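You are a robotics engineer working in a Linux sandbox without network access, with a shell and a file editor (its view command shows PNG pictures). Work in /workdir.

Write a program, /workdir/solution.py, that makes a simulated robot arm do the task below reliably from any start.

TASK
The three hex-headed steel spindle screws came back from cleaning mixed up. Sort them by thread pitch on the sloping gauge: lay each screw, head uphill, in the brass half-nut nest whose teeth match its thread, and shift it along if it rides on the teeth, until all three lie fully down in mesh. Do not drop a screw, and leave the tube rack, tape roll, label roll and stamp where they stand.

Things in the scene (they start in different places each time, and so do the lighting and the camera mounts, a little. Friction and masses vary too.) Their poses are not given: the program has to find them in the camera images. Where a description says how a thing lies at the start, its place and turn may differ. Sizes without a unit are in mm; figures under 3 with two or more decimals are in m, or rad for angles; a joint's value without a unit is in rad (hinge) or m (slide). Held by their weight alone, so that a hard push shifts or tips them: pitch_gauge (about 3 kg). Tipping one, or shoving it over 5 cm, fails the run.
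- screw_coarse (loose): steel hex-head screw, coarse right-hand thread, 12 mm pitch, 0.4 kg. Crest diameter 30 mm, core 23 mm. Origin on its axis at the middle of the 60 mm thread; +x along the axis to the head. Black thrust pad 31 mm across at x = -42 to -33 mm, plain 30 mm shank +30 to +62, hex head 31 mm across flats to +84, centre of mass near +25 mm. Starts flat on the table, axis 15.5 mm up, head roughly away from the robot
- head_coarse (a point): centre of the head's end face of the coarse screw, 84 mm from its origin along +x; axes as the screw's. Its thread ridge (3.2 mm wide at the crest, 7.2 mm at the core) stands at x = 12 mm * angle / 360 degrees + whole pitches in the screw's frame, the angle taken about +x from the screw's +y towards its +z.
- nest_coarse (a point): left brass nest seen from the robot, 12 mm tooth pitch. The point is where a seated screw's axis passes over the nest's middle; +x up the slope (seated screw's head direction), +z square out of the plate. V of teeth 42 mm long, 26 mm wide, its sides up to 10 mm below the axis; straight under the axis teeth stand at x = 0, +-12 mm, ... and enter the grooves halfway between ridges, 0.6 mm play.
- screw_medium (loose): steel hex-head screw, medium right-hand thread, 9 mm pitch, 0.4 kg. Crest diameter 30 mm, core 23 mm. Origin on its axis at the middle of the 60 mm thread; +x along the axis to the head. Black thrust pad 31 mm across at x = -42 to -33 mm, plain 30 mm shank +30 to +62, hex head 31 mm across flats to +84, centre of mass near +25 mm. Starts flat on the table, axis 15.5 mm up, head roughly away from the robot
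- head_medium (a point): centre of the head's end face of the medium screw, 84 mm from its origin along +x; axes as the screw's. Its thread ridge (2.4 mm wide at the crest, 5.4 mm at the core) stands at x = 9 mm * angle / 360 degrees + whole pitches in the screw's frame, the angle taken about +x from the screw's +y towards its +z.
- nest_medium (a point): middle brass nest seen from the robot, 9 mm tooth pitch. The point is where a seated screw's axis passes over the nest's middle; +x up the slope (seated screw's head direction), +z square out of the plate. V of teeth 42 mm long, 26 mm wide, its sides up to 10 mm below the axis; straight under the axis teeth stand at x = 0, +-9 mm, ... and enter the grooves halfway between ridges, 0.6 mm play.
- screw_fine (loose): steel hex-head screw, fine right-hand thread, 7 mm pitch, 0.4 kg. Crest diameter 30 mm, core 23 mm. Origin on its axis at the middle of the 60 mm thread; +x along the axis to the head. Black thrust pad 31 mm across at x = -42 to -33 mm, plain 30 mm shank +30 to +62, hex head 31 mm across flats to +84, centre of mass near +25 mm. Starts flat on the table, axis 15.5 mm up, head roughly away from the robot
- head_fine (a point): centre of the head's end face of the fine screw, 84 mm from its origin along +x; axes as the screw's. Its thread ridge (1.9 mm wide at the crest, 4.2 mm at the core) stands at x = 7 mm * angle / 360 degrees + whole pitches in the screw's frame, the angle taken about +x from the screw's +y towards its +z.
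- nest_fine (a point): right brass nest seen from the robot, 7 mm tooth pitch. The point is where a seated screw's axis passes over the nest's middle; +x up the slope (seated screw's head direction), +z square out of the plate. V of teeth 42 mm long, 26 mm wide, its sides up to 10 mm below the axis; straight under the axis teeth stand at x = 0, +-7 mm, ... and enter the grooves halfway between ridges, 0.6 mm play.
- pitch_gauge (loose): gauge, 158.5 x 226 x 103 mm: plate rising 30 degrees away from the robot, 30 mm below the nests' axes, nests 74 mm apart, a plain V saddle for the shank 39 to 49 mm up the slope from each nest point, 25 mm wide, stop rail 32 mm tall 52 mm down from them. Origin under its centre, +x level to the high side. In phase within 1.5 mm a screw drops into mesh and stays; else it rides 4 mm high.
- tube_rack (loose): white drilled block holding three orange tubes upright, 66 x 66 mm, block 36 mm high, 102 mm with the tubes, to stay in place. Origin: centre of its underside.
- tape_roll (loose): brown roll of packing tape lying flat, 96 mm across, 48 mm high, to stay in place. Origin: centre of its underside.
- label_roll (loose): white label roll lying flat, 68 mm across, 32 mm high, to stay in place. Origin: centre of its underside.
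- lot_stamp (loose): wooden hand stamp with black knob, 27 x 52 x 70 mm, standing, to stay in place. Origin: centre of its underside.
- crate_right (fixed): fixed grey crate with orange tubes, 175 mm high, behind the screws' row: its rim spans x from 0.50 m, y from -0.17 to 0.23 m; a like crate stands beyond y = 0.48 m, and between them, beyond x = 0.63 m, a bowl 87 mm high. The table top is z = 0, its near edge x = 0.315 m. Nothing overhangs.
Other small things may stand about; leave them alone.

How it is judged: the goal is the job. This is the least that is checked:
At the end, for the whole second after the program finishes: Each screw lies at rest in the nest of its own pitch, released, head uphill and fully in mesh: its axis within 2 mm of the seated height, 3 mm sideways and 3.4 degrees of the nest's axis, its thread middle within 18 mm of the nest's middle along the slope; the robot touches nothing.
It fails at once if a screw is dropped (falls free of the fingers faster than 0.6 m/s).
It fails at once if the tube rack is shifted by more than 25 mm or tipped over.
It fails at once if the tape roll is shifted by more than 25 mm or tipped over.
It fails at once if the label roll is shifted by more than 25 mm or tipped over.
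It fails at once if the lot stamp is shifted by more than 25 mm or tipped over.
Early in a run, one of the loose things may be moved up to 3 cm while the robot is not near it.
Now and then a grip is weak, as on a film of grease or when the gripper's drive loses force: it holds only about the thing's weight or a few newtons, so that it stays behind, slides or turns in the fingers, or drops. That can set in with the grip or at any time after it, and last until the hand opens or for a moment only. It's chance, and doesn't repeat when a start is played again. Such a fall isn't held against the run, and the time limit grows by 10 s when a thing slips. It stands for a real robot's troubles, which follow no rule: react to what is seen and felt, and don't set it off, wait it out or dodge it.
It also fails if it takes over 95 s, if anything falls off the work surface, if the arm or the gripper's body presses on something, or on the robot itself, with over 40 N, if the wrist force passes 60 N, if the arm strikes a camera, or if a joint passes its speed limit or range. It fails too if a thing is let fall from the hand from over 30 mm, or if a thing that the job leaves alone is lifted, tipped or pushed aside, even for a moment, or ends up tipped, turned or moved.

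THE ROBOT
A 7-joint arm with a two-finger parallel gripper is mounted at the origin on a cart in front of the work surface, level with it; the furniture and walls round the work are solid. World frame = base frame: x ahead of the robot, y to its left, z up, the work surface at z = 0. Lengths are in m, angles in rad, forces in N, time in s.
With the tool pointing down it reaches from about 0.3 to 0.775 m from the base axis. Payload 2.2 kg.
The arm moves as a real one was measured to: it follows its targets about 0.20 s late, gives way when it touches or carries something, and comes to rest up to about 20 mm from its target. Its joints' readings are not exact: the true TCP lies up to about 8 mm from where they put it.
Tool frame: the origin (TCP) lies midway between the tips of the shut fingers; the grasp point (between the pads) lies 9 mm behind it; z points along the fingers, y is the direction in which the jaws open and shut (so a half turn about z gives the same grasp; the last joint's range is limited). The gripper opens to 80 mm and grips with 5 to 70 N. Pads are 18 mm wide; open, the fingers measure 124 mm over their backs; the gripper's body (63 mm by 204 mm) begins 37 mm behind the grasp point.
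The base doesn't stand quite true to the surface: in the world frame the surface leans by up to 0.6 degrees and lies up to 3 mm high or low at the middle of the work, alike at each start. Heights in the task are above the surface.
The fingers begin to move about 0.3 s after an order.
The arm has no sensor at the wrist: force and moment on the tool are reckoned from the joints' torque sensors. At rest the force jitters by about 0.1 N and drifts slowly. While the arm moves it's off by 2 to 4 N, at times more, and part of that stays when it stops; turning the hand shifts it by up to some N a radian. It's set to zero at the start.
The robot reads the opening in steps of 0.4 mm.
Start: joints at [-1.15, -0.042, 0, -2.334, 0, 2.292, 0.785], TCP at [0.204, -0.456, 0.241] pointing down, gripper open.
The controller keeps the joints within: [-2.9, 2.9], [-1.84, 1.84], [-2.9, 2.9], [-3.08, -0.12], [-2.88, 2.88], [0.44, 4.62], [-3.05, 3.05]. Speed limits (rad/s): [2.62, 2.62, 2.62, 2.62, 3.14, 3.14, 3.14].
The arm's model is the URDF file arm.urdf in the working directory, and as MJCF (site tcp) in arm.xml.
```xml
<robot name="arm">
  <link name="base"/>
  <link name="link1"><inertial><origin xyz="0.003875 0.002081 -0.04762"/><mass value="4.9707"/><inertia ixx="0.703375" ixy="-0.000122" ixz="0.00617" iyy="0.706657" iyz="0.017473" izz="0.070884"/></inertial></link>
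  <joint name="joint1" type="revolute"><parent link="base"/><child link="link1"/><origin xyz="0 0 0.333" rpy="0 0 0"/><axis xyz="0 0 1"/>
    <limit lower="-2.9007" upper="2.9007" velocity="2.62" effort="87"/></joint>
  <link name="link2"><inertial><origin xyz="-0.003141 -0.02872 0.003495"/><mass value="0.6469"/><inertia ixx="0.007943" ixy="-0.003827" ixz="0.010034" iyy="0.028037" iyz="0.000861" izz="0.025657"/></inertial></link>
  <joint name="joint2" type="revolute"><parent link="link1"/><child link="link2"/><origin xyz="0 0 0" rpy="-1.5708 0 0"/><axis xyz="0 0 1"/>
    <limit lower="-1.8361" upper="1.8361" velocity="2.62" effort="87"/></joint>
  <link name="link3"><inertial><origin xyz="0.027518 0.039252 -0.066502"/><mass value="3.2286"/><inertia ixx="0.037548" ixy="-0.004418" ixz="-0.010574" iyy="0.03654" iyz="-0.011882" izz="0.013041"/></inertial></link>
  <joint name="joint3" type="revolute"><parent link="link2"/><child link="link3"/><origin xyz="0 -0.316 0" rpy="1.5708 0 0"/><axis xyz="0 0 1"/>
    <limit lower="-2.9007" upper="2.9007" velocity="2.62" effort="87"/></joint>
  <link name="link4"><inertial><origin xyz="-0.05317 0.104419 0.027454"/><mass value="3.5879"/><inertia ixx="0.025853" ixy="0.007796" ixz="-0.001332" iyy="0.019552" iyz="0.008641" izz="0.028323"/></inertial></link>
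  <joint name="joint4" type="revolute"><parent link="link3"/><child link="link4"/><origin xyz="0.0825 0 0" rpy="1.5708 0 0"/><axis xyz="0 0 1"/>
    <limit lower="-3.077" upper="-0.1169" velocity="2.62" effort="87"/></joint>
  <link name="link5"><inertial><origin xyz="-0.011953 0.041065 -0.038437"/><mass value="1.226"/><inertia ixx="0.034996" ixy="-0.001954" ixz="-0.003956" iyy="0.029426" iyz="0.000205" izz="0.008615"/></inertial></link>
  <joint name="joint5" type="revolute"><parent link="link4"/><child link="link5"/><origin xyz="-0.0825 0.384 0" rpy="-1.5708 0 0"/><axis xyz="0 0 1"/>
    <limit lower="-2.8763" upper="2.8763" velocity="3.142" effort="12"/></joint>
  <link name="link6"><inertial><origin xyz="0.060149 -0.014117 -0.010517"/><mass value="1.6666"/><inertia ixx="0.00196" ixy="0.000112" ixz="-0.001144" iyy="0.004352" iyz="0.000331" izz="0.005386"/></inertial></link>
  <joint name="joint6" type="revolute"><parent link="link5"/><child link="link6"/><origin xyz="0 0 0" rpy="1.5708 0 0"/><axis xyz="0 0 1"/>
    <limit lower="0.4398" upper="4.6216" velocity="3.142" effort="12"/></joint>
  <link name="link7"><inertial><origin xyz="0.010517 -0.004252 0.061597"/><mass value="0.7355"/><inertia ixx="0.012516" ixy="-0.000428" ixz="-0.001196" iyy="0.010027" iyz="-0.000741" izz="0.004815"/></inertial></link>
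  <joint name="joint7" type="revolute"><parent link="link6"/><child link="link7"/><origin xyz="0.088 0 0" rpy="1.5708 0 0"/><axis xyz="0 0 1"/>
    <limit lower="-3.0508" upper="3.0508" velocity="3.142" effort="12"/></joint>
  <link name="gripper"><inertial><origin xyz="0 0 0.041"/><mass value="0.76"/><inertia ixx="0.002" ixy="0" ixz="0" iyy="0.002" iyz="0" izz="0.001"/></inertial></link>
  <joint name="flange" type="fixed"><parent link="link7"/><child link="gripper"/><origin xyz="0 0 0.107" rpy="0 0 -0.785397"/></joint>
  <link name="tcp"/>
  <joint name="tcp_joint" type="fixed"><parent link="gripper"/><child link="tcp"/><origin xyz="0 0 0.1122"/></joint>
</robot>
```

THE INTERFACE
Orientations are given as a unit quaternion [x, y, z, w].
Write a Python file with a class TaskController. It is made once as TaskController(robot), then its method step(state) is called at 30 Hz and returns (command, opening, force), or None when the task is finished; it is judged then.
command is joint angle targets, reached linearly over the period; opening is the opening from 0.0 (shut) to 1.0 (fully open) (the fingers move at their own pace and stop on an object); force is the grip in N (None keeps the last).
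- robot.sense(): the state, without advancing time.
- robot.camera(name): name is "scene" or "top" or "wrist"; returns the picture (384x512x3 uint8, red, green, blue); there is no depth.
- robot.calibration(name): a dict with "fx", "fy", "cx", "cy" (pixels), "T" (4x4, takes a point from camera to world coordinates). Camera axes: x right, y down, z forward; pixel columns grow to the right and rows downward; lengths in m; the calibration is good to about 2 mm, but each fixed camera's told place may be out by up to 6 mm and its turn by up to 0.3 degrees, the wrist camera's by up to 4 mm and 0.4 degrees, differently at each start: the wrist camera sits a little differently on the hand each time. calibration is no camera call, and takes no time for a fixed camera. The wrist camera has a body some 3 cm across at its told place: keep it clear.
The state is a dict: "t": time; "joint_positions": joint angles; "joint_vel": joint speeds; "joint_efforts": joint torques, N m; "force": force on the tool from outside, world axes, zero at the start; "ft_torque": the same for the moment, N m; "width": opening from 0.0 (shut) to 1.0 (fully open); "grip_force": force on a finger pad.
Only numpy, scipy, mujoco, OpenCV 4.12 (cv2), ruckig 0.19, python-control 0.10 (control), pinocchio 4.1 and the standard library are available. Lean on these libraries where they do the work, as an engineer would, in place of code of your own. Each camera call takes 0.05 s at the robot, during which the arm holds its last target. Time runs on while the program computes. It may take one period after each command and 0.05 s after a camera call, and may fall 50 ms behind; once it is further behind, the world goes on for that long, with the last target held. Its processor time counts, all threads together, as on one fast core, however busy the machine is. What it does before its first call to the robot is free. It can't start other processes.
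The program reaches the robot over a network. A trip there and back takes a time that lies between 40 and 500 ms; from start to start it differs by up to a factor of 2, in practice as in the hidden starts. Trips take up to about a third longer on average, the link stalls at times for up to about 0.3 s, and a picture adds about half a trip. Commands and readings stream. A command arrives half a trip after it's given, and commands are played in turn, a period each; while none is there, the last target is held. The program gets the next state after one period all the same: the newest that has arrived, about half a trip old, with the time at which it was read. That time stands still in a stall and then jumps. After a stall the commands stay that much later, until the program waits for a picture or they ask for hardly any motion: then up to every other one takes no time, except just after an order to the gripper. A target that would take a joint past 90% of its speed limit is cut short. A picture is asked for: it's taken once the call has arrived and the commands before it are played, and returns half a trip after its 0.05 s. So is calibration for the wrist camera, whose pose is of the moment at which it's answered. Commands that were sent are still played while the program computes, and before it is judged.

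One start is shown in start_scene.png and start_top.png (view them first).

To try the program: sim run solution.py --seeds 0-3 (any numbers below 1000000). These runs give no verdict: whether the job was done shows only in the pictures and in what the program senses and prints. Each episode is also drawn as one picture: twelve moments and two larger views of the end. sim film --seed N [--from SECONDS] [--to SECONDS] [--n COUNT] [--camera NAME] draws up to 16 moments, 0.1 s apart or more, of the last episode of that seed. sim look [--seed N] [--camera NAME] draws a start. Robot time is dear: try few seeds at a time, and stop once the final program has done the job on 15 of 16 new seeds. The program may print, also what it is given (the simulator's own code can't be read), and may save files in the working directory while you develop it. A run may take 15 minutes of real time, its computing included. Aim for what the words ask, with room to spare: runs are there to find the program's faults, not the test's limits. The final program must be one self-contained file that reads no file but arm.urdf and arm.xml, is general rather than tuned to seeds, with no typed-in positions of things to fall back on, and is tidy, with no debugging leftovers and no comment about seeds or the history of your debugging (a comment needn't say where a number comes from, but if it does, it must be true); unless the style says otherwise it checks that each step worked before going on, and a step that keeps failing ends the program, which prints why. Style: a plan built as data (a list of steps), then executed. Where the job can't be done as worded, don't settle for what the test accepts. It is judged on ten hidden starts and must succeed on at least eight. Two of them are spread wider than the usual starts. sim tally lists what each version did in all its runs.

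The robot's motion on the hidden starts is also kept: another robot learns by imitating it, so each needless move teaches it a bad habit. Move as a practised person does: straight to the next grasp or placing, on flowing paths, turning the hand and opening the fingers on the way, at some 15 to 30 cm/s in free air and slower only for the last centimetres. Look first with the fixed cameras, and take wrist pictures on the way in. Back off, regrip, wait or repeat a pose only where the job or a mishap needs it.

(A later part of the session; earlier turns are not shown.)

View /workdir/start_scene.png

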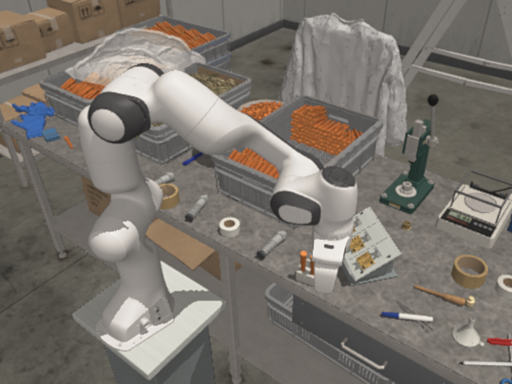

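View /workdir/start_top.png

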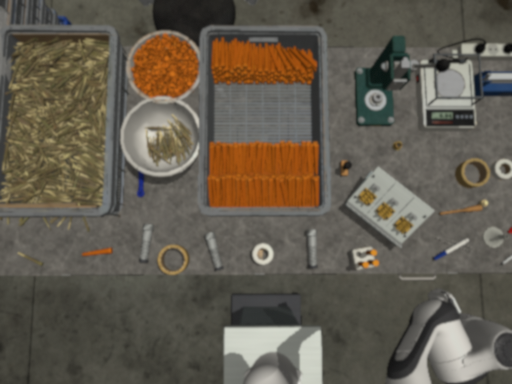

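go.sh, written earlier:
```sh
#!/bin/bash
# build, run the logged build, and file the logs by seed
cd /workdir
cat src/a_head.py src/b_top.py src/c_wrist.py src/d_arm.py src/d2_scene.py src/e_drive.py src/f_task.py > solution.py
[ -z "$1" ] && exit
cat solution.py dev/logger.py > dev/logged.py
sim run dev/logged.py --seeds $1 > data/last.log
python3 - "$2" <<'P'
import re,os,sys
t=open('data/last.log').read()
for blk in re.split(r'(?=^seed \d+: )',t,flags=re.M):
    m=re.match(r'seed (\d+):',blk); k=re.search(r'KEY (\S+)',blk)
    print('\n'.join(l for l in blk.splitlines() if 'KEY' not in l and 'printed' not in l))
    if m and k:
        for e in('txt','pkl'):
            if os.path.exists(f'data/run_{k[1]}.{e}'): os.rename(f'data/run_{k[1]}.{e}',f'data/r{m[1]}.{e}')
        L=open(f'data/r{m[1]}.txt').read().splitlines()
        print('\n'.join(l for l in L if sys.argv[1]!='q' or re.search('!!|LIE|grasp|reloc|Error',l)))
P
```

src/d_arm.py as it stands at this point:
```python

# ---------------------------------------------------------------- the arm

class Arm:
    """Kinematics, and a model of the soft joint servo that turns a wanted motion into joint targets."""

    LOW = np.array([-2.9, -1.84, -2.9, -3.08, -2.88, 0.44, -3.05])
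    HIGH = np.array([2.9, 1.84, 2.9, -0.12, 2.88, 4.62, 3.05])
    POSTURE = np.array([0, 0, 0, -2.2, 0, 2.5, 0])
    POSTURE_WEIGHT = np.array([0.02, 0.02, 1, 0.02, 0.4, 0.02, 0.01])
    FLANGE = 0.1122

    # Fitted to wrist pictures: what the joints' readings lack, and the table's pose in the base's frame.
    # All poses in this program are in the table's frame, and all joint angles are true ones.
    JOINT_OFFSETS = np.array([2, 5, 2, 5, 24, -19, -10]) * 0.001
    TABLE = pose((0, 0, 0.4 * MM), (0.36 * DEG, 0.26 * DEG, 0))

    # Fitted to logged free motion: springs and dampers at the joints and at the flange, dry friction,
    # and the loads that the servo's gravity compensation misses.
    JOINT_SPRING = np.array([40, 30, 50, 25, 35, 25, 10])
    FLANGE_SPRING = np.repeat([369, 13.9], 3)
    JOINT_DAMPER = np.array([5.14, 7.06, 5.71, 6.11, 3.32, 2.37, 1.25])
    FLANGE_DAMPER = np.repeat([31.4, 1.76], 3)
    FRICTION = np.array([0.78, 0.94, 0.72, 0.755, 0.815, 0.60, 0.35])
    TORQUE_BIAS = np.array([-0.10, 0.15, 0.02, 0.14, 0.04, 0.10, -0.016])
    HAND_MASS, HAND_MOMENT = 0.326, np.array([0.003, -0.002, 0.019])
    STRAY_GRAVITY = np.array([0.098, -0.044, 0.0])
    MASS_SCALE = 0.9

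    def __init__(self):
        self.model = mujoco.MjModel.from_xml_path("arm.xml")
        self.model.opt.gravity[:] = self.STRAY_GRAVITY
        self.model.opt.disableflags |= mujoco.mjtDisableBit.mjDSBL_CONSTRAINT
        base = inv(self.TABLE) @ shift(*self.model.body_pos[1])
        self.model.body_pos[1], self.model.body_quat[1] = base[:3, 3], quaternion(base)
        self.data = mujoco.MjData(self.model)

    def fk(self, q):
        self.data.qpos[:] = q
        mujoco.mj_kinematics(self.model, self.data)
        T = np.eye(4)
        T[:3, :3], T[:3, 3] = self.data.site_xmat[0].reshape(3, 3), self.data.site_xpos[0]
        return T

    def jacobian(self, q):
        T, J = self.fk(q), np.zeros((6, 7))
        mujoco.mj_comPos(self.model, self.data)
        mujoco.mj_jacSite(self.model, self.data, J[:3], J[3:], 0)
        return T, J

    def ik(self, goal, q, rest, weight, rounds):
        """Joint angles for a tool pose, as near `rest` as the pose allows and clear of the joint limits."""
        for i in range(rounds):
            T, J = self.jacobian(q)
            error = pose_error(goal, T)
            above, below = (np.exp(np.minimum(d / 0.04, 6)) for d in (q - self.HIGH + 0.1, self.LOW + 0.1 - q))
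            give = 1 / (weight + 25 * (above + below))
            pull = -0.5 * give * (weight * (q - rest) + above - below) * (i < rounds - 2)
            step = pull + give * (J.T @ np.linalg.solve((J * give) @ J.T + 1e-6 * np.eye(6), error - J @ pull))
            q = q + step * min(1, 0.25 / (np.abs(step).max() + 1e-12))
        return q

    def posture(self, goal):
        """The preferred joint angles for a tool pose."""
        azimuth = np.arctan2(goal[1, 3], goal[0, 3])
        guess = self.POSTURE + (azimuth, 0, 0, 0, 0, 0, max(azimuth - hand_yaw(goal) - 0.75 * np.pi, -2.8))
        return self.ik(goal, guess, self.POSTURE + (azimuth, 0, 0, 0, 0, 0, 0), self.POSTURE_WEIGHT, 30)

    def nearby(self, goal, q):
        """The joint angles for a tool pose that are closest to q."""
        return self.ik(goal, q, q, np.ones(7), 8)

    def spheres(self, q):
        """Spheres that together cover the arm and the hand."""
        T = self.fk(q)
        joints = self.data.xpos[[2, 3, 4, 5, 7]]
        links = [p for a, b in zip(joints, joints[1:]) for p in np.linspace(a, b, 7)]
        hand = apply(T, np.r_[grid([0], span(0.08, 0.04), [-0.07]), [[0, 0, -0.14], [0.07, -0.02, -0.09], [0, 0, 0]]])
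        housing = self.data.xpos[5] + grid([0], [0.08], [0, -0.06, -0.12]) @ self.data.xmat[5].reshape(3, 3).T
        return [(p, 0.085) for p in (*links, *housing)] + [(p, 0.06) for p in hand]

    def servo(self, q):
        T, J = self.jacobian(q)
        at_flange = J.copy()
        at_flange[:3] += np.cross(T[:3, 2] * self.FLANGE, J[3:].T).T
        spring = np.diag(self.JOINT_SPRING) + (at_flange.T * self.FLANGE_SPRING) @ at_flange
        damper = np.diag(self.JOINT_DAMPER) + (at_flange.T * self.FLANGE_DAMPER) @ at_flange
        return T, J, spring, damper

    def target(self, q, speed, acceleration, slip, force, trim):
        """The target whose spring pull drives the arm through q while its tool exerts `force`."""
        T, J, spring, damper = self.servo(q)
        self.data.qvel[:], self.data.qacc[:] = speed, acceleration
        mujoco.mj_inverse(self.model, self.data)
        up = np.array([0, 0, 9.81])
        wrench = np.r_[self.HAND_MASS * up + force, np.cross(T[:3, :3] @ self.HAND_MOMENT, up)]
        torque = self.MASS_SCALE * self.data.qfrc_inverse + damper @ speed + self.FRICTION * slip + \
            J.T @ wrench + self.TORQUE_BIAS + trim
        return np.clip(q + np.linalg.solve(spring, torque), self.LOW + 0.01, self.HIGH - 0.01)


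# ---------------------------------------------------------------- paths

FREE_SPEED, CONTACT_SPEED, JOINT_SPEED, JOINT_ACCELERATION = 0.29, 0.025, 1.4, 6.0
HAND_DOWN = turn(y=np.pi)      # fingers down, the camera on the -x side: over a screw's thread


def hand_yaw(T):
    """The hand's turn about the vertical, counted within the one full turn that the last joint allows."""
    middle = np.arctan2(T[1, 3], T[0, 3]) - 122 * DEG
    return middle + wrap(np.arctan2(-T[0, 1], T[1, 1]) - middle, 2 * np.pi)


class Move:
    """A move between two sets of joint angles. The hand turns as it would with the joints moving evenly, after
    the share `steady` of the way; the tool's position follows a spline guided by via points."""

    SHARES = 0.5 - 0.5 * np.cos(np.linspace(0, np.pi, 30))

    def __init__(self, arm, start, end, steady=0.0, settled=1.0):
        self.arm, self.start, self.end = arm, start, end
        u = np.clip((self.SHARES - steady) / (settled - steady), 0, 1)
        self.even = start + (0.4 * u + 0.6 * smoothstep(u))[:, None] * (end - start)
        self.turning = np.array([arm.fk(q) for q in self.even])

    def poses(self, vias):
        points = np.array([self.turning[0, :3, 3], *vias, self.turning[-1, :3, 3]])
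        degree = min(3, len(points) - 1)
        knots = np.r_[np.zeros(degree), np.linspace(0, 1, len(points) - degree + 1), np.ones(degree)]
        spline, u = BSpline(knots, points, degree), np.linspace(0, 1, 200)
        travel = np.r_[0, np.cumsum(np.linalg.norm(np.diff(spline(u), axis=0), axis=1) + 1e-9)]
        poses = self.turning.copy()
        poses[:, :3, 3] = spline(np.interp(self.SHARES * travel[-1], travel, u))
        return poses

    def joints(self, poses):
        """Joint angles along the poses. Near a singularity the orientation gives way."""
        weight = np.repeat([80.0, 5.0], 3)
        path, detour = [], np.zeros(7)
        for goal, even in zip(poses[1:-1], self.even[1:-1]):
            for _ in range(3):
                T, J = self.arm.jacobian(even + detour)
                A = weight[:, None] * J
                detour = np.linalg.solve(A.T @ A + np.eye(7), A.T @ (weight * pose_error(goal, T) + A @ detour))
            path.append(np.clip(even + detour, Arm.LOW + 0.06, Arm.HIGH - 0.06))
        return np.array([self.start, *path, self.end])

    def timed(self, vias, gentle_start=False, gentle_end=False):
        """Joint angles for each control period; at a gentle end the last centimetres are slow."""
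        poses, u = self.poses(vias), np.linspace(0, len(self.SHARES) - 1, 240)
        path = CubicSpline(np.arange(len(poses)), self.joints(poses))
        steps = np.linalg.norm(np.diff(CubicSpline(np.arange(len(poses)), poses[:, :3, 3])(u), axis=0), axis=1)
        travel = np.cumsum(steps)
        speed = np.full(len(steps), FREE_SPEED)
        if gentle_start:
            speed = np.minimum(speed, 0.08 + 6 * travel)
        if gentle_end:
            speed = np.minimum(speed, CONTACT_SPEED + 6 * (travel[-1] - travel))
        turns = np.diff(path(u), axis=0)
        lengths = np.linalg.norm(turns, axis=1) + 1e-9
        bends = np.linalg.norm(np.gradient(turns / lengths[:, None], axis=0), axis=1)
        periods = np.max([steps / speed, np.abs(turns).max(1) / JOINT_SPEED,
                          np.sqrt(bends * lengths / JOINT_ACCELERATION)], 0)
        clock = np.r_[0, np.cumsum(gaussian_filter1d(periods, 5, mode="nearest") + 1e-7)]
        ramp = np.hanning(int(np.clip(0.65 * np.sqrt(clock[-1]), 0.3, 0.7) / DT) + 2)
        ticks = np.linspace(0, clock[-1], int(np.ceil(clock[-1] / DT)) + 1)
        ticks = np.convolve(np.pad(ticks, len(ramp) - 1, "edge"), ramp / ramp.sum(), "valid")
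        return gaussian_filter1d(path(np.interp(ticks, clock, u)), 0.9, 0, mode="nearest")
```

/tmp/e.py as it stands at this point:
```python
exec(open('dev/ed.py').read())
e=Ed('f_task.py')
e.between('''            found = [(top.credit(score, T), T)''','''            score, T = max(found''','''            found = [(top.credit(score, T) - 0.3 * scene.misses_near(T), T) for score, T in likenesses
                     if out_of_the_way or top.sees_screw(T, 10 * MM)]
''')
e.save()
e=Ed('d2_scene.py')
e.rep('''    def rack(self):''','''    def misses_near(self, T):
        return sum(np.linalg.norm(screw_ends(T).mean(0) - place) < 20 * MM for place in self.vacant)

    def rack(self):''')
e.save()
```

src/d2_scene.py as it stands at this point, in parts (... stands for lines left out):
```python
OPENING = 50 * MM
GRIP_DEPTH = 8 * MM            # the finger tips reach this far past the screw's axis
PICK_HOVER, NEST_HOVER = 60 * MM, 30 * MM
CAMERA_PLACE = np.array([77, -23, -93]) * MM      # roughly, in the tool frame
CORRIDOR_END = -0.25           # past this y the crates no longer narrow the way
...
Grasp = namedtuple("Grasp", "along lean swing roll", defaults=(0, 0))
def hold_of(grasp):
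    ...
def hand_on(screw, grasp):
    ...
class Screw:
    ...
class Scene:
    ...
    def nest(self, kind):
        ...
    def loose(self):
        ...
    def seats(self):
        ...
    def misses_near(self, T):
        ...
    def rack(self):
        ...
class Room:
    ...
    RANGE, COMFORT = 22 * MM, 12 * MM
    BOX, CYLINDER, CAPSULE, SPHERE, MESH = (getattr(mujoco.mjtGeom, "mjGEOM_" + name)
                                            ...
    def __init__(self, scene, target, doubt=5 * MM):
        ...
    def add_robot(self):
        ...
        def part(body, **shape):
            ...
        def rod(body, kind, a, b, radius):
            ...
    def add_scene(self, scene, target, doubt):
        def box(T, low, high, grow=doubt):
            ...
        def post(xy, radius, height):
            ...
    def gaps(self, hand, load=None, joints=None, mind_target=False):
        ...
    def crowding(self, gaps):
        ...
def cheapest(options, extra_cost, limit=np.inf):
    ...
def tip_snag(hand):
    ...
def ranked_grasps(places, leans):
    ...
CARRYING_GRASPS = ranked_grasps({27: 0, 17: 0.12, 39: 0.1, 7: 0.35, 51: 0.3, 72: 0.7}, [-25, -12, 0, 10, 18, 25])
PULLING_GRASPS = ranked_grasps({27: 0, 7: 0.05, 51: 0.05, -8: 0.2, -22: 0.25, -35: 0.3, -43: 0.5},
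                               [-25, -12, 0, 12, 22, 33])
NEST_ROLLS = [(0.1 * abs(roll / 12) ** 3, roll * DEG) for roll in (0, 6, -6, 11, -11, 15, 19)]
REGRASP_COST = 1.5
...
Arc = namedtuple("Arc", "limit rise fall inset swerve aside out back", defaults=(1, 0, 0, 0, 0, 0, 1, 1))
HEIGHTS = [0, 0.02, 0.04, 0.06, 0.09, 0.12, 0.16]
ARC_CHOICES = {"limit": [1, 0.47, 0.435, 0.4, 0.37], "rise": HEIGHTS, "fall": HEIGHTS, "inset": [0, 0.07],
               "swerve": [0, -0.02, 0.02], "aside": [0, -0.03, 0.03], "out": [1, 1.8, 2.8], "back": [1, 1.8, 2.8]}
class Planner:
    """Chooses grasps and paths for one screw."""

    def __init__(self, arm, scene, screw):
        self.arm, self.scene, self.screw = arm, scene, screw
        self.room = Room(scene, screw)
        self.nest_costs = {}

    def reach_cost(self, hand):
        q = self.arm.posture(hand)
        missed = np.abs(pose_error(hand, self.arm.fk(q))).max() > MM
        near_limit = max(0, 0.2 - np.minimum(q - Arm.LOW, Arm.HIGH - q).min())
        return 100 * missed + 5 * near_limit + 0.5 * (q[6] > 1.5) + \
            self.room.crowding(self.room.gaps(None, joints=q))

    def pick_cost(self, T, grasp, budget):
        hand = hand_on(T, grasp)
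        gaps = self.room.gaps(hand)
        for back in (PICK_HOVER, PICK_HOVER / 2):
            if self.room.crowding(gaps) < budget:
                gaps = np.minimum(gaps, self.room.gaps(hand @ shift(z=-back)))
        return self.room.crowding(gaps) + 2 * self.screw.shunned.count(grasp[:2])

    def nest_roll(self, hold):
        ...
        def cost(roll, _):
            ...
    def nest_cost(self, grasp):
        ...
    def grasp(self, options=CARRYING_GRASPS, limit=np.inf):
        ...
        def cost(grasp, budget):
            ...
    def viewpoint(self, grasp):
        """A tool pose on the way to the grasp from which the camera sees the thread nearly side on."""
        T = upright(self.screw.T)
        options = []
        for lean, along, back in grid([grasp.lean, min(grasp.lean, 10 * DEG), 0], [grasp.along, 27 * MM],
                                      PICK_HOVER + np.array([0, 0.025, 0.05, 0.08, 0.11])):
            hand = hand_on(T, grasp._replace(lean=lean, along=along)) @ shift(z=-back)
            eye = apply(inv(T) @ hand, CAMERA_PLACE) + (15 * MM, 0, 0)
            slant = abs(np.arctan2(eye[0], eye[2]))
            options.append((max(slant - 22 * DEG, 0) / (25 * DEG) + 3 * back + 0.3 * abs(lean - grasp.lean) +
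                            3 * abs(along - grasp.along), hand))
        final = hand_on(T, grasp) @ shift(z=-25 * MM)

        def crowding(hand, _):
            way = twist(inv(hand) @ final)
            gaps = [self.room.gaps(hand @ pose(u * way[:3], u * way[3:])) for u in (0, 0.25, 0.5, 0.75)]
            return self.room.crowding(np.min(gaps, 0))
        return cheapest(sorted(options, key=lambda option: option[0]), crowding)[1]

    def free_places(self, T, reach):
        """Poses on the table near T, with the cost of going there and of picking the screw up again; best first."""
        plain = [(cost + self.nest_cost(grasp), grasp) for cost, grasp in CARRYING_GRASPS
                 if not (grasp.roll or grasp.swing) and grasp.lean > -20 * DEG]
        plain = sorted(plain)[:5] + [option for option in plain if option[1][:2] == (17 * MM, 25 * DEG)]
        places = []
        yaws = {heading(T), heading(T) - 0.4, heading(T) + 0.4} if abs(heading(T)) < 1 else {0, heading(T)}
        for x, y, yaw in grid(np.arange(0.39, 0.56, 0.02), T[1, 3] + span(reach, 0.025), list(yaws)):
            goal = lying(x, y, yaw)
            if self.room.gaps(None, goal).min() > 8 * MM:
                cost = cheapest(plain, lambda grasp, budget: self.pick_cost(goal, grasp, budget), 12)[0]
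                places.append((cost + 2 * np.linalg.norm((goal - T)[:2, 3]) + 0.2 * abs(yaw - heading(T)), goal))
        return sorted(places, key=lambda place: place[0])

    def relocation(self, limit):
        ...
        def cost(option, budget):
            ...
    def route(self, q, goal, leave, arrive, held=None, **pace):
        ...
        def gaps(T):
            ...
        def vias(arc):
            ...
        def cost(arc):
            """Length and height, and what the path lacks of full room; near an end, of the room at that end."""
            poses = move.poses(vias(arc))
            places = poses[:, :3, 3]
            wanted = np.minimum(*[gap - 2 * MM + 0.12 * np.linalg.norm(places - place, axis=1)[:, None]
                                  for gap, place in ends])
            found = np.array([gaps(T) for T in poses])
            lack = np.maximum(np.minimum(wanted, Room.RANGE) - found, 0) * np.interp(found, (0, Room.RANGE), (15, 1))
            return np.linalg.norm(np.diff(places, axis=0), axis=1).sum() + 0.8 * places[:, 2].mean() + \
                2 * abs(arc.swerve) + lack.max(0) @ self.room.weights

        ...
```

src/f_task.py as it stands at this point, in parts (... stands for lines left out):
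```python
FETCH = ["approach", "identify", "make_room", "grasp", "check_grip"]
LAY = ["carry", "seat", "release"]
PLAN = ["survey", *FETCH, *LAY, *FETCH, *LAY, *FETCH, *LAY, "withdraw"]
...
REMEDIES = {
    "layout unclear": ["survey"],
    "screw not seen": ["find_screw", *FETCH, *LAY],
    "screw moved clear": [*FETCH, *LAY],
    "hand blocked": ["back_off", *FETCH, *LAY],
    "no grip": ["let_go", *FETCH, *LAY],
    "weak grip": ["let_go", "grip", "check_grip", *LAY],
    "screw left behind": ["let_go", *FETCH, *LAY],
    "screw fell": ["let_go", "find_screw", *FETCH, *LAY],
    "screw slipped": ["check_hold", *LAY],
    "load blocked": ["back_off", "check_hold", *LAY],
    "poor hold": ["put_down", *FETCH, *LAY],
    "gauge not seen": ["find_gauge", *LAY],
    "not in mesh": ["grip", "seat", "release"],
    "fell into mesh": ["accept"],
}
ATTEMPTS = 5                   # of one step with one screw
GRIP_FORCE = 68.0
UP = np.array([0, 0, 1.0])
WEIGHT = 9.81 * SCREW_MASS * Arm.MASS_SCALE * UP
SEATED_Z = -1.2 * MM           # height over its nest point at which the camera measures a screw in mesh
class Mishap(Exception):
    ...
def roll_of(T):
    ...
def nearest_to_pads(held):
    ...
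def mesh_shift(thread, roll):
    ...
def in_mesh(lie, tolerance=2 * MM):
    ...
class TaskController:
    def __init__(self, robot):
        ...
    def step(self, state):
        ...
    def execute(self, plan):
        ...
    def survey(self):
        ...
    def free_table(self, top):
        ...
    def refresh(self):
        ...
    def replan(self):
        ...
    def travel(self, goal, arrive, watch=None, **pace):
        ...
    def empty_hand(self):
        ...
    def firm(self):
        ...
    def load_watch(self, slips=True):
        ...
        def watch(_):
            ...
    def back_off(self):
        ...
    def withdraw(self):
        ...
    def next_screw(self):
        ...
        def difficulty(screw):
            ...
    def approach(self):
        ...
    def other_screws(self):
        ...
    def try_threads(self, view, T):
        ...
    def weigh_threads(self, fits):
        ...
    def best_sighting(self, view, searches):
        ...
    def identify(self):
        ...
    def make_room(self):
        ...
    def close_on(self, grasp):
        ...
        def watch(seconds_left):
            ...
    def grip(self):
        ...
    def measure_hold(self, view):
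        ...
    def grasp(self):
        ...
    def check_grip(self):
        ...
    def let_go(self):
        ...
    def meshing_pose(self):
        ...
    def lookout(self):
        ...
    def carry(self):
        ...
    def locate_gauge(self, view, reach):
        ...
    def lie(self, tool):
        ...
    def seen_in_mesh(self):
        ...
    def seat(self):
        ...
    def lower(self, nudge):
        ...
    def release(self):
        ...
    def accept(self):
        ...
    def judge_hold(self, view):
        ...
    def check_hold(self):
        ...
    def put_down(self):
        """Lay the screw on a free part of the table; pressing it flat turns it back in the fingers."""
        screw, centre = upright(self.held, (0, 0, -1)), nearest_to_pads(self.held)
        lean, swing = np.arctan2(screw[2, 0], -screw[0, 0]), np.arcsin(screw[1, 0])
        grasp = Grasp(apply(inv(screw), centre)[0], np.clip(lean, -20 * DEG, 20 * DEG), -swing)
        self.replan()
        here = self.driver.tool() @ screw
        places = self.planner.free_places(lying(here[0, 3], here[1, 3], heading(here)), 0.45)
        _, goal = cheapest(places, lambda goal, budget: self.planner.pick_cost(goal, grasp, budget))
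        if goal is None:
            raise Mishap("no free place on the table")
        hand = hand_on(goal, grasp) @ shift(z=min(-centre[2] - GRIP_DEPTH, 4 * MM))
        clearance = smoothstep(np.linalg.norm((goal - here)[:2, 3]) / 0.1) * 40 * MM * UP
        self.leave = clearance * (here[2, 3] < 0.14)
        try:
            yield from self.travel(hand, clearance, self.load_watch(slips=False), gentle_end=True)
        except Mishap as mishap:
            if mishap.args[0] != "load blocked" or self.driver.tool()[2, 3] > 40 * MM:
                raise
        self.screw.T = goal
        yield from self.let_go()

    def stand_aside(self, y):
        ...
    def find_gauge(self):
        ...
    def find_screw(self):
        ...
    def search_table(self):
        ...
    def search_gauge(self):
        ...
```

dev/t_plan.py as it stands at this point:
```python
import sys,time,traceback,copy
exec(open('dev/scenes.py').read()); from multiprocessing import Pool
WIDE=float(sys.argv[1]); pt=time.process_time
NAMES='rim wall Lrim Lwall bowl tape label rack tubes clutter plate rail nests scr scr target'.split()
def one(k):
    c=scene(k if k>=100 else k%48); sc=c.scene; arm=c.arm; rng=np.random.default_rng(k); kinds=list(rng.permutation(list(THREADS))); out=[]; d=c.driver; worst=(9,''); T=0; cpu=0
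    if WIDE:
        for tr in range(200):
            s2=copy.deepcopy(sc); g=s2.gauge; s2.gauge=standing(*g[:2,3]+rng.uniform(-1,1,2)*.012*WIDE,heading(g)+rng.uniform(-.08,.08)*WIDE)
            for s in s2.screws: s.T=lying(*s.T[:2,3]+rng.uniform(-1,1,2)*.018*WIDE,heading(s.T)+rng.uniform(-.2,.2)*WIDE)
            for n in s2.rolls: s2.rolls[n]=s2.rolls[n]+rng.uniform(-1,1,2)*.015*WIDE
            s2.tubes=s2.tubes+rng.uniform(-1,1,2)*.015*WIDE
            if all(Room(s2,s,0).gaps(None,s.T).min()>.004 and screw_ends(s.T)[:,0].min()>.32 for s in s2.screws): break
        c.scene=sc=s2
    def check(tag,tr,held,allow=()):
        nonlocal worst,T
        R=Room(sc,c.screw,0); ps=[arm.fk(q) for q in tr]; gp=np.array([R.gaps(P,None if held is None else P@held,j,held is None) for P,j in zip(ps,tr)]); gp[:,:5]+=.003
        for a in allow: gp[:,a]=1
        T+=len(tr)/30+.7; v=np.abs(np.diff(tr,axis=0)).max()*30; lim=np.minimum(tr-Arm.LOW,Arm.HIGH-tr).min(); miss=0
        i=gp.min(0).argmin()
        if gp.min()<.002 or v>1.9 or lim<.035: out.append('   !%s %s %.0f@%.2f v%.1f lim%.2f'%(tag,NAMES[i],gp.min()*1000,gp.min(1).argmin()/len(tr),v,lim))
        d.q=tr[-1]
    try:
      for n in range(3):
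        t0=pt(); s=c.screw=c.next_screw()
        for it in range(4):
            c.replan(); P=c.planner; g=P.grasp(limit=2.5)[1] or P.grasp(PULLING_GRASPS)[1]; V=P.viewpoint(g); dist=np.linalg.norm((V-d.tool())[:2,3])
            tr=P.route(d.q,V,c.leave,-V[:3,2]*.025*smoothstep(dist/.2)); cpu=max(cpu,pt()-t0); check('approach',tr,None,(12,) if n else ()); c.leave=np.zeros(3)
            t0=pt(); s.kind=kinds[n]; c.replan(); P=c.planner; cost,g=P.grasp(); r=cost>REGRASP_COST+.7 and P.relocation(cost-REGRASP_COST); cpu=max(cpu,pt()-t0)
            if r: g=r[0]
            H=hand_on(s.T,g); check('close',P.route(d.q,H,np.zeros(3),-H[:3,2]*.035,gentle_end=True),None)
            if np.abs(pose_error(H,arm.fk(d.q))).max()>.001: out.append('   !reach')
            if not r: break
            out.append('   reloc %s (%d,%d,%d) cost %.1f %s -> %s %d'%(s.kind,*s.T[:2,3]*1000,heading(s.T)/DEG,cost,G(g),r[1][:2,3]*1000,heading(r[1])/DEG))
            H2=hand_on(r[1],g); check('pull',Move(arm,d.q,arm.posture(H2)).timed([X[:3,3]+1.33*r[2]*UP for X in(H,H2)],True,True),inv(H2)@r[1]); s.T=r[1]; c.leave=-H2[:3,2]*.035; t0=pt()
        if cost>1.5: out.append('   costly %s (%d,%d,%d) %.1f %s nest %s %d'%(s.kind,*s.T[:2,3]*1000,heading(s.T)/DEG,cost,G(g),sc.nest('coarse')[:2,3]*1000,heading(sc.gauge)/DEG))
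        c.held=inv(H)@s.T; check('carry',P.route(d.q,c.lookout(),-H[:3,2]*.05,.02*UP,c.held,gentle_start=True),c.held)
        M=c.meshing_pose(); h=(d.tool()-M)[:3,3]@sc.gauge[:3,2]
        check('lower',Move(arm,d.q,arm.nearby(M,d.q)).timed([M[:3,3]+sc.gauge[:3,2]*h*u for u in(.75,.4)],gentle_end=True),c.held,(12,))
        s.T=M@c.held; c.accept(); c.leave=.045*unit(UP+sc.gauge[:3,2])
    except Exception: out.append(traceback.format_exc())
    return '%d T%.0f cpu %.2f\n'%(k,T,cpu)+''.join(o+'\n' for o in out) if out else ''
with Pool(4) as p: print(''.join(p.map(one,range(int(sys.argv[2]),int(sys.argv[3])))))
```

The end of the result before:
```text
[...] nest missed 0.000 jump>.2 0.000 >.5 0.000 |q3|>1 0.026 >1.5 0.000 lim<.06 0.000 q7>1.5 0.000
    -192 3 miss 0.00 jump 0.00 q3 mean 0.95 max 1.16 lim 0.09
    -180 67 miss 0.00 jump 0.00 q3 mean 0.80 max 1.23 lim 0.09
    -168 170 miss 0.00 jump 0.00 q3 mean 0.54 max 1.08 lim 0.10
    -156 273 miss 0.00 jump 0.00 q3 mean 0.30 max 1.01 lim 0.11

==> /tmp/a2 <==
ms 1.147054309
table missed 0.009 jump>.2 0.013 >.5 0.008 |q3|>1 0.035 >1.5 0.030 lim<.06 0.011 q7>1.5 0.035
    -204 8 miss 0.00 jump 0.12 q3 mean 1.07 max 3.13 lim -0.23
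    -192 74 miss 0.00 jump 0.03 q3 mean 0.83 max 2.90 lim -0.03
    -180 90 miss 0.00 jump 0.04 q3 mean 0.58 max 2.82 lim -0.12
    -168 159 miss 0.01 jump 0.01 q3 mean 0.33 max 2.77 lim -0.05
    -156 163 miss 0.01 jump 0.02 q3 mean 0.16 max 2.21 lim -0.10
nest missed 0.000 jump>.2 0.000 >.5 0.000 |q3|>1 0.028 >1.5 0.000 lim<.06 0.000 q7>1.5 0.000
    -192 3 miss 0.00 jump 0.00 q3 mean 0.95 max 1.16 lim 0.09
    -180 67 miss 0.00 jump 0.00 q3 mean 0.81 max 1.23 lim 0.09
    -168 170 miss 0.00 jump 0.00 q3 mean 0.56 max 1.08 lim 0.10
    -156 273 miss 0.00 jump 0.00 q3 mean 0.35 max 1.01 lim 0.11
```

```bash
cd /workdir && cat >> dev/t_ik.py <<'EOF'
if len(sys.argv)==1:
    for r in R[(R[:,3]>1.3)][:45]: H=arm.fk(r[7:]); print('%5.0f'%r[6],'r %.2f z %.2f'%(np.hypot(*H[:2,3]),H[2,3]),'toolz radial %.2f side %.2f'%(H[:2,2]@unit(H[:2,3]),np.cross(np.r_[unit(H[:2,3]),0],H[:3,2])[2]),r[7:],'e %.3f'%r[1])
EOF
OMP_NUM_THREADS=1 python3 dev/t_ik.py | tail -45
```

```text
 -181 r 0.39 z 0.07 toolz radial 0.04 side -0.00 [ 1.35 -1.04 -1.77 -2.64 -1.49  2.14 -2.23] e 0.000
 -187 r 0.45 z 0.04 toolz radial 0.28 side 0.29 [ 2.35 -0.55 -2.46 -2.63 -0.78  3.23 -2.93] e 0.000
 -193 r 0.37 z 0.01 toolz radial 0.13 side 0.04 [ 2.96 -0.36 -3.13 -2.81 -0.31  3.3  -3.16] e 0.000
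 -181 r 0.41 z 0.01 toolz radial 0.32 side 0.29 [ 2.1  -0.58 -2.77 -2.73 -0.61  3.52 -2.99] e 0.000
 -179 r 0.43 z 0.01 toolz radial 0.30 side 0.38 [ 1.86 -0.7  -2.54 -2.63 -0.7   3.34 -2.95] e 0.000
 -189 r 0.40 z 0.05 toolz radial 0.09 side 0.19 [ 1.03 -1.24 -1.88 -2.59 -1.58  2.21 -2.47] e 0.000
 -159 r 0.44 z 0.12 toolz radial 0.40 side 0.21 [ 1.46 -0.31 -1.96 -2.82 -0.03  3.31 -2.94] e 0.000
 -176 r 0.37 z 0.01 toolz radial 0.07 side 0.17 [ 2.36 -0.41 -2.69 -2.78 -0.42  3.17 -2.92] e 0.000
 -123 r 0.31 z 0.10 toolz radial 0.43 side -0.16 [-1.23 -1.41  1.62 -3.01 -1.09  4.36 -0.59] e 0.000
 -161 r 0.38 z 0.01 toolz radial 0.39 side 0.23 [ 2.52 -0.6  -2.67 -2.86 -0.21  3.7  -2.99] e 0.000
 -169 r 0.32 z 0.10 toolz radial 0.28 side 0.22 [ 0.96 -0.26 -1.62 -3.06 -0.83  3.24 -2.61] e 0.000
 -186 r 0.40 z 0.01 toolz radial 0.13 side 0.21 [ 2.24 -0.5  -2.66 -2.68 -0.7   3.19 -2.91] e 0.000
 -191 r 0.45 z 0.11 toolz radial 0.27 side 0.39 [ 1.37 -0.8  -1.91 -2.63 -1.    2.85 -2.89] e 0.000
 -161 r 0.36 z 0.05 toolz radial 0.37 side 0.27 [ 1.75 -0.46 -2.33 -2.98 -0.24  3.55 -2.98] e 0.000
  165 r 0.44 z 0.13 toolz radial -0.14 side -0.40 [-1.38 -1.03  1.72 -2.43  0.8   2.16  2.47] e 0.000
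 -188 r 0.42 z 0.14 toolz radial 0.11 side 0.07 [ 1.04 -0.31 -1.48 -2.7  -0.53  2.71 -2.95] e 0.000
 -167 r 0.42 z 0.06 toolz radial 0.22 side 0.21 [ 2.3  -0.35 -2.3  -2.78 -0.22  3.18 -2.92] e 0.000
 -117 r 0.43 z 0.14 toolz radial 0.46 side -0.08 [-1.22 -0.18  1.61 -2.88 -0.45  3.41 -1.57] e 0.000
 -188 r 0.41 z 0.01 toolz radial 0.14 side 0.24 [ 2.38 -0.56 -2.59 -2.63 -0.87  3.14 -2.82] e 0.000
 -190 r 0.39 z 0.15 toolz radial -0.01 side 0.13 [ 0.79 -0.48 -1.41 -2.7  -0.6   2.49 -2.96] e 0.000
 -192 r 0.38 z 0.01 toolz radial 0.13 side 0.25 [ 2.06 -0.51 -2.65 -2.72 -0.88  3.22 -2.91] e 0.000
 -184 r 0.42 z 0.07 toolz radial 0.27 side 0.29 [ 1.28 -0.46 -2.22 -2.75 -0.72  3.18 -2.93] e 0.000
 -178 r 0.38 z 0.01 toolz radial 0.09 side 0.12 [ 2.72 -0.41 -2.73 -2.71 -0.81  3.13 -2.6 ] e 0.000
 -155 r 0.35 z 0.01 toolz radial 0.37 side 0.09 [ 2.66 -0.55 -2.71 -2.93  0.1   3.79 -3.  ] e 0.000
 -177 r 0.41 z 0.12 toolz radial 0.11 side 0.03 [ 0.95 -0.11 -1.57 -2.75 -0.23  2.84 -2.94] e 0.000
 -158 r 0.37 z 0.09 toolz radial 0.41 side 0.12 [ 2.28 -0.25 -2.16 -3.02  0.04  3.56 -2.98] e 0.000
 -189 r 0.40 z 0.01 toolz radial 0.11 side 0.19 [ 2.21 -0.62 -2.45 -2.59 -1.29  2.99 -2.49] e 0.000
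 -171 r 0.39 z 0.01 toolz radial 0.37 side 0.30 [ 2.12 -0.61 -2.71 -2.81 -0.47  3.62 -2.99] e 0.000
 -144 r 0.42 z 0.10 toolz radial 0.42 side 0.09 [ 2.53 -0.25 -2.01 -2.89  0.4   3.45 -2.95] e 0.000
 -182 r 0.34 z 0.07 toolz radial 0.18 side 0.19 [ 1.3  -0.25 -2.03 -2.95 -0.58  3.17 -2.95] e 0.000
 -187 r 0.42 z 0.14 toolz radial 0.10 side -0.01 [ 1.41 -0.17 -1.31 -2.7  -0.41  2.73 -2.98] e 0.000
 -170 r 0.44 z 0.07 toolz radial 0.21 side 0.19 [ 2.02 -0.35 -2.3  -2.71 -0.37  3.11 -2.85] e 0.000
 -181 r 0.42 z 0.07 toolz radial 0.16 side 0.27 [ 1.75 -0.53 -2.1  -2.68 -0.78  2.95 -2.78] e 0.000
 -188 r 0.36 z 0.01 toolz radial 0.12 side 0.25 [ 2.17 -0.48 -2.66 -2.78 -0.78  3.24 -2.94] e 0.000
 -179 r 0.43 z 0.09 toolz radial 0.10 side 0.18 [ 1.45 -1.21 -1.76 -2.55 -1.45  2.17 -2.32] e 0.000
 -168 r 0.42 z 0.09 toolz radial 0.37 side 0.20 [ 2.26 -0.3  -2.16 -2.86 -0.25  3.36 -2.96] e 0.000
 -178 r 0.37 z 0.01 toolz radial 0.11 side 0.16 [ 2.37 -0.41 -2.78 -2.78 -0.41  3.24 -2.95] e 0.000
 -186 r 0.40 z 0.01 toolz radial 0.31 side 0.24 [ 2.51 -0.53 -2.88 -2.74 -0.61  3.53 -3.04] e 0.000
 -167 r 0.43 z 0.12 toolz radial 0.27 side 0.17 [ 1.56 -0.25 -1.84 -2.79 -0.2   3.1  -2.91] e 0.000
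 -116 r 0.33 z 0.12 toolz radial 0.43 side -0.07 [-1.29 -0.62  1.37 -3.04 -1.15  3.79 -0.88] e 0.000
 -163 r 0.42 z 0.11 toolz radial 0.37 side 0.18 [ 1.75 -0.25 -1.89 -2.86 -0.11  3.29 -2.94] e 0.000
 -187 r 0.45 z 0.13 toolz radial 0.25 side 0.38 [ 1.31 -0.73 -1.81 -2.64 -0.83  2.82 -2.92] e 0.000
 -171 r 0.36 z 0.01 toolz radial 0.37 side 0.27 [ 2.41 -0.58 -2.82 -2.89 -0.45  3.72 -3.01] e 0.000
 -160 r 0.43 z 0.12 toolz radial 0.20 side 0.16 [ 1.9  -0.19 -1.66 -2.76 -0.01  2.96 -2.89] e 0.000
 -176 r 0.37 z 0.06 toolz radial 0.34 side 0.29 [ 1.97 -0.41 -2.44 -2.92 -0.57  3.46 -2.98] e 0.000
```

```bash
cd /workdir && cat > /tmp/e.py <<'EOF'
exec(open('dev/ed.py').read())
e=Ed('d_arm.py')
e.rep('''    LOW = np.array([-2.9, -1.84, -2.9, -3.08, -2.88, 0.44, -3.05])
    HIGH = np.array([2.9, 1.84, 2.9, -0.12, 2.88, 4.62, 3.05])
''','''    # The joints' ranges; the third is kept narrower than it is, so that the elbow stays up.
    LOW = np.array([-2.9, -1.84, -1.4, -3.08, -2.88, 0.44, -3.05])
    HIGH = np.array([2.9, 1.84, 1.4, -0.12, 2.88, 4.62, 3.05])
''')
e.rep('give = 1 / (weight + 25 * (above + below))','give = 1 / (weight + 0.5 + 25 * (above + below))')
e.save()
e=Ed('d2_scene.py')
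e.between('''    def reach_cost(self, hand):''','''    def pick_cost''','''    def reach_cost(self, hand):
        """A cost for a pose that the arm reaches only awkwardly, or not at all."""
        q = self.arm.posture(hand)
        margin = np.minimum(q - Arm.LOW, Arm.HIGH - q).min()
        missed = np.abs(pose_error(hand, self.arm.fk(q))).max() > MM or margin < 0.06
        return 100 * missed + 5 * max(0, 0.2 - margin) + 2 * max(0, abs(q[2]) - 0.9) + 0.5 * (q[6] > 1.5) + \\
            self.room.crowding(self.room.gaps(None, joints=q))

''')
e.between('''        options = []
        for lean, along, back''','''    def free_places''','''        options = []
        for lean, along, swing, back in grid([grasp.lean, min(grasp.lean, 10 * DEG), 0], [grasp.along, 27 * MM],
                                             [0, -12 * DEG, 12 * DEG], PICK_HOVER + np.array([0, 25, 50, 80, 110]) * MM):
            hand = hand_on(T, Grasp(along, lean, grasp.swing + swing, grasp.roll)) @ shift(z=-back)
            eye = apply(inv(T) @ hand, CAMERA_PLACE) + (15 * MM, 0, 0)
            slant = abs(np.arctan2(eye[0], eye[2]))
            options.append((max(slant - 22 * DEG, 0) / (25 * DEG) + 3 * back + 0.3 * abs(lean - grasp.lean) +
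                            3 * abs(along - grasp.along) + 2 * abs(swing), hand))
        final, joints = hand_on(T, grasp) @ shift(z=-25 * MM), self.arm.posture(hand_on(T, grasp))

        def cost(hand, budget):
            way = twist(inv(hand) @ final)
            gaps = [self.room.gaps(hand @ pose(u * way[:3], u * way[3:])) for u in (0, 0.25, 0.5, 0.75)]
            total = self.room.crowding(np.min(gaps, 0))
            if total < budget:
                total += self.reach_cost(hand) + 2 * max(0, np.abs(self.arm.posture(hand) - joints).max() - 0.5)
            return total
        return cheapest(sorted(options, key=lambda option: option[0]), cost)[1]

''')
e.rep('''            lack = np.maximum(np.minimum(wanted, Room.RANGE) - found, 0) * np.interp(found, (0, Room.RANGE), (15, 1))
''','''            gravity = np.interp(found, (-4 * MM, 0, Room.RANGE), (50, 15, 1))
            lack = np.maximum(np.minimum(wanted, Room.RANGE) - found, 0) * gravity
'''.replace('gravity','urgency'))
e.save()
e=Ed('f_task.py')
e.rep('''        _, goal = cheapest(places, lambda goal, budget: self.planner.pick_cost(goal, grasp, budget))
''','''        _, goal = cheapest(places, lambda goal, budget: self.planner.pick_cost(goal, grasp, budget) +
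                           self.planner.reach_cost(hand_on(goal, grasp)))
''')
e.save()
EOF
python3 /tmp/e.py; dev/go.sh; export OMP_NUM_THREADS=1; sed -i 's/^if len(sys.argv)==1/if 0/' dev/t_ik.py; python3 dev/t_ik.py
python3 - <<'EOF'
s=open('dev/t_plan.py').read()
s=s.replace("if gp.min()<.002 or v>1.9 or lim<.035: out.append('   !%s %s %.0f@%.2f v%.1f lim%.2f'%(tag,NAMES[i],gp.min()*1000,gp.min(1).argmin()/len(tr),v,lim))",
"""X=np.array([p[:3,3] for p in ps]); Ln=np.linalg.norm(np.diff(X,axis=0),axis=1).sum(); Dn=np.linalg.norm(X[-1]-X[0]); J=np.abs(np.diff(tr,axis=0)).sum(0).max()
        odd=tag in('close','lower','pull') and (Ln>1.5*Dn+.03 or J>1.1) or J>3.2 or Ln>1.5*Dn+.33
        if gp.min()<.002 and not(tag=='pull' and i==4) or v>1.9 or lim<.035 or odd: out.append('   !%s %s %.0f@%.2f v%.1f lim%.2f L%.2f/%.2f J%.1f'%(tag,NAMES[i],gp.min()*1000,gp.min(1).argmin()/len(tr),v,lim,Ln,Dn,J))""")
s=s.replace("c=scene(k if k>=100 else k%48)","c=scene(ALL[k%len(ALL)])").replace("def one(k):","ALL=[*range(48),107,*range(200,224)]\ndef one(k):").replace("'%d T%.0f cpu %.2f\\n'%(k,T,cpu)","'%d(%d) T%.0f cpu %.2f\\n'%(k,ALL[k%len(ALL)],T,cpu)").replace('cost>1.5','cost>2.2')
open('dev/t_plan.py','w').write(s)
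EOF
python3 dev/t_plan.py 0 0 73
```

```text
ms 1.1698416628333335
table missed 0.015 jump>.2 0.013 >.5 0.007 |q3|>1 0.037 >1.5 0.031 lim<.06 0.040 q7>1.5 0.035
    -204 8 miss 0.00 jump 0.12 q3 mean 1.10 max 2.58 lim -1.18
    -192 74 miss 0.01 jump 0.03 q3 mean 0.84 max 2.67 lim -1.27
    -180 90 miss 0.01 jump 0.08 q3 mean 0.63 max 2.72 lim -1.32
    -168 159 miss 0.05 jump 0.01 q3 mean 0.34 max 2.43 lim -1.03
    -156 163 miss 0.03 jump 0.02 q3 mean 0.14 max 2.00 lim -0.60
nest missed 0.000 jump>.2 0.000 >.5 0.000 |q3|>1 0.026 >1.5 0.000 lim<.06 0.000 q7>1.5 0.000
    -192 3 miss 0.00 jump 0.00 q3 mean 0.95 max 1.16 lim 0.09
    -180 67 miss 0.00 jump 0.00 q3 mean 0.80 max 1.22 lim 0.09
    -168 170 miss 0.00 jump 0.00 q3 mean 0.54 max 1.08 lim 0.10
    -156 273 miss 0.00 jump 0.00 q3 mean 0.30 max 1.01 lim 0.11
0(0) T39 cpu 0.44
   reloc medium (457,-182,-40) cost 2.5 (-35, 12, 0, 0) -> [ 410. -157.] -17
1(1) T39 cpu 0.47
   !approach rim 16@0.99 v1.4 lim0.21 L0.72/0.71 J3.4
   reloc fine (539,270,2) cost 19.7 (-43, 12, 0, -6) -> [530. 345.] 2
2(2) T38 cpu 0.44
   reloc medium (426,-168,-25) cost 2.8 (-35, 12, 0, 0) -> [ 390. -118.] -25
3(3) T40 cpu 0.47
   !close target 8@0.72 v1.4 lim0.38 L0.09/0.09 J1.2
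   reloc coarse (404,-154,-37) cost 3.2 (-35, 0, 0, 0) -> [ 390. -129.] -60
5(5) T40 cpu 0.56
   !approach tape 22@0.00 v1.4 lim0.26 L0.45/0.45 J3.6
   reloc coarse (503,279,2) cost 11.6 (-8, 12, 0, -6) -> [510. 354.] 2
7(7) T34 cpu 0.34
   !approach tape 22@0.00 v1.4 lim0.39 L0.50/0.49 J3.4
8(8) T34 cpu 0.68
   !close rim 4@0.98 v0.9 lim0.47 L0.15/0.07 J0.4
   costly coarse (382,-137,-27) 4.8 (72, 0, 18, -6) nest [ 522. -251.] -17
   !lower rim -1@0.30 v0.4 lim0.15 L0.04/0.04 J0.1
10(10) T36 cpu 0.22
   !close wall 6@0.99 v1.4 lim0.52 L0.35/0.13 J1.2
12(12) T41 cpu 0.59
   reloc coarse (487,268,3) cost 9.7 (-8, 12, 0, 0) -> [490. 343.] 3
15(15) T34 cpu 0.43
   !lower rim 1@0.30 v0.6 lim0.76 L0.07/0.07 J0.2
16(16) T34 cpu 0.22
   !approach tape 22@0.00 v1.4 lim0.35 L0.45/0.45 J3.5
18(18) T34 cpu 0.22
   !approach tape 22@0.00 v1.4 lim0.36 L0.48/0.47 J3.5
20(20) T41 cpu 0.48
   !close wall -2@0.98 v1.3 lim0.33 L0.14/0.14 J0.5
   reloc fine (536,267,31) cost 24.3 (-43, 22, -18, -6) -> [470. 418.] 8
   !pull wall -2@0.08 v1.4 lim0.73 L0.18/0.18 J1.4
   !approach tape 1@0.00 v1.4 lim0.98 L0.11/0.10 J0.9
21(21) T38 cpu 0.58
   !lower rim 1@0.62 v0.3 lim0.91 L0.03/0.03 J0.1
   !approach rim 1@0.00 v0.7 lim0.60 L0.70/0.61 J1.1
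   reloc fine (554,287,-11) cost 34.3 (-43, 12, 0, 0) -> [510. 337.] 10
22(22) T35 cpu 0.17
   !approach tape 22@0.00 v1.4 lim0.41 L0.43/0.43 J3.4
25(25) T34 cpu 0.12
   !approach tape 22@0.00 v1.4 lim0.16 L0.45/0.45 J3.7
   !carry tape 1@0.13 v1.3 lim0.27 L1.10/0.79 J2.1
29(29) T39 cpu 0.55
   !approach tape 22@0.00 v1.4 lim0.39 L0.48/0.47 J3.4
   reloc medium (524,282,-6) cost 16.8 (-22, 12, 0, 0) -> [530. 358.] -6
31(31) T33 cpu 0.28
   !lower rim 0@0.38 v0.3 lim0.73 L0.03/0.03 J0.1
   !approach rim 0@0.21 v1.2 lim0.16 L0.29/0.16 J0.7
34(34) T40 cpu 0.62
   reloc coarse (472,245,11) cost 6.5 (7, 12, 0, -6) -> [470. 346.] 11
36(36) T35 cpu 0.16
   !approach tape 22@0.00 v1.4 lim0.31 L0.42/0.42 J3.5
   !carry bowl -3@0.00 v0.9 lim0.26 L1.00/0.75 J1.7
37(37) T33 cpu 0.23
   !approach rim 2@0.27 v1.4 lim0.24 L0.26/0.20 J0.9
39(39) T32 cpu 0.33
   !carry bowl 1@0.01 v1.1 lim0.36 L0.92/0.65 J1.6
40(40) T34 cpu 0.17
   !approach tape 22@0.00 v1.4 lim0.30 L0.45/0.45 J3.5
41(41) T34 cpu 0.45
   !approach tape 22@0.00 v1.4 lim0.12 L0.45/0.45 J3.7
   !approach scr 2@0.14 v0.8 lim0.15 L0.48/0.35 J0.8
43(43) T36 cpu 0.23
   !carry rim 1@0.92 v1.1 lim0.20 L0.43/0.23 J1.3
   !lower rim -0@0.38 v0.3 lim0.77 L0.03/0.03 J0.1
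45(45) T34 cpu 0.13
   !approach tape 22@0.00 v1.4 lim0.49 L0.43/0.43 J3.3
47(47) T40 cpu 0.43
   !approach tape 22@0.00 v1.4 lim0.19 L0.45/0.45 J3.7
   reloc fine (547,297,-10) cost 3.0 (-43, 12, 0, 0) -> [510. 347.] 12
48(107) T39 cpu 0.61
   reloc medium (527,251,8) cost 51.0 (-43, 12, 0, -6) -> [530. 352.] 8
49(200) T40 cpu 0.66
   reloc coarse (482,459,-25) cost 12.7 (-35, 12, 0, 0) -> [490. 360.] -2
   !pull clutter 0@0.32 v1.4 lim0.92 L0.12/0.11 J0.6
50(201) T34 cpu 0.20
   !approach rim 21@0.94 v1.4 lim0.18 L0.44/0.44 J3.7
52(203) T35 cpu 0.15
   !approach tape 22@0.00 v1.4 lim0.15 L0.56/0.56 J3.7
53(204) T36 cpu 0.40
   !close Lrim 3@0.48 v1.2 lim0.92 L0.27/0.11 J0.7
55(206) T41 cpu 0.54
   !approach rim 15@0.94 v1.4 lim0.16 L0.42/0.42 J3.7
   !close wall 1@0.98 v1.4 lim0.71 L0.16/0.15 J1.3
   reloc fine (557,273,18) cost 38.1 (-43, 22, -18, -6) -> [510. 323.] 41
   !approach wall 2@0.00 v1.2 lim0.53 L0.30/0.09 J0.9
56(207) T34 cpu 0.17
   !approach tape 22@0.00 v1.4 lim0.32 L0.54/0.54 J3.3
57(208) T32 cpu 0.24
   !approach tape 22@0.00 v1.4 lim0.24 L0.64/0.64 J3.2
58(209) T40 cpu 0.56
   !close wall -1@0.98 v1.4 lim0.69 L0.17/0.17 J0.6
   reloc medium (549,261,18) cost 43.0 (-43, 22, -18, -6) -> [530. 361.] -3
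59(210) T35 cpu 0.21
   !approach tape 22@0.00 v1.4 lim0.16 L0.45/0.45 J3.7
61(212) T40 cpu 0.51
   !approach rim 16@0.94 v1.4 lim0.12 L0.46/0.46 J3.7
   reloc medium (505,298,4) cost 6.6 (-22, 12, 0, 0) -> [510. 348.] 4
62(213) T33 cpu 0.15
   !approach tape 22@0.00 v1.4 lim0.41 L0.43/0.43 J3.4
   !lower rim -0@0.38 v0.3 lim0.31 L0.03/0.03 J0.1
   !approach rim -1@0.18 v0.9 lim0.21 L0.52/0.42 J0.9
63(214) T42 cpu 0.67
   costly medium (451,237,35) 2.5 (7, 18, -9, 6) nest [ 504. -285.] -14
   reloc coarse (595,313,-42) cost 25.2 (-35, 12, 18, 0) -> [490. 314.] -42
64(215) T40 cpu 0.45
   !approach tape 22@0.00 v1.4 lim0.20 L0.67/0.67 J3.2
   reloc fine (544,303,6) cost 9.7 (-43, 12, -9, 0) -> [530. 353.] 6
65(216) T38 cpu 0.59
   reloc coarse (476,272,11) cost 5.9 (-8, 12, 0, 0) -> [470. 348.] 11
66(217) T34 cpu 0.48
   !lower rim 0@0.48 v0.7 lim0.73 L0.09/0.08 J0.2
67(218) T34 cpu 0.15
   !close rim 6@0.39 v1.4 lim0.76 L0.19/0.07 J0.8
70(221) T35 cpu 0.22
   !approach tape 22@0.00 v1.4 lim0.29 L0.38/0.37 J3.6
71(222) T40 cpu 0.64
   reloc coarse (474,242,21) cost 12.6 (-22, 12, 0, 6) -> [490. 367.] -1
72(223) T38 cpu 0.55
   reloc coarse (422,-191,-29) cost 5.6 (-35, 0, 0, 0) -> [ 390. -116.] -7
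```

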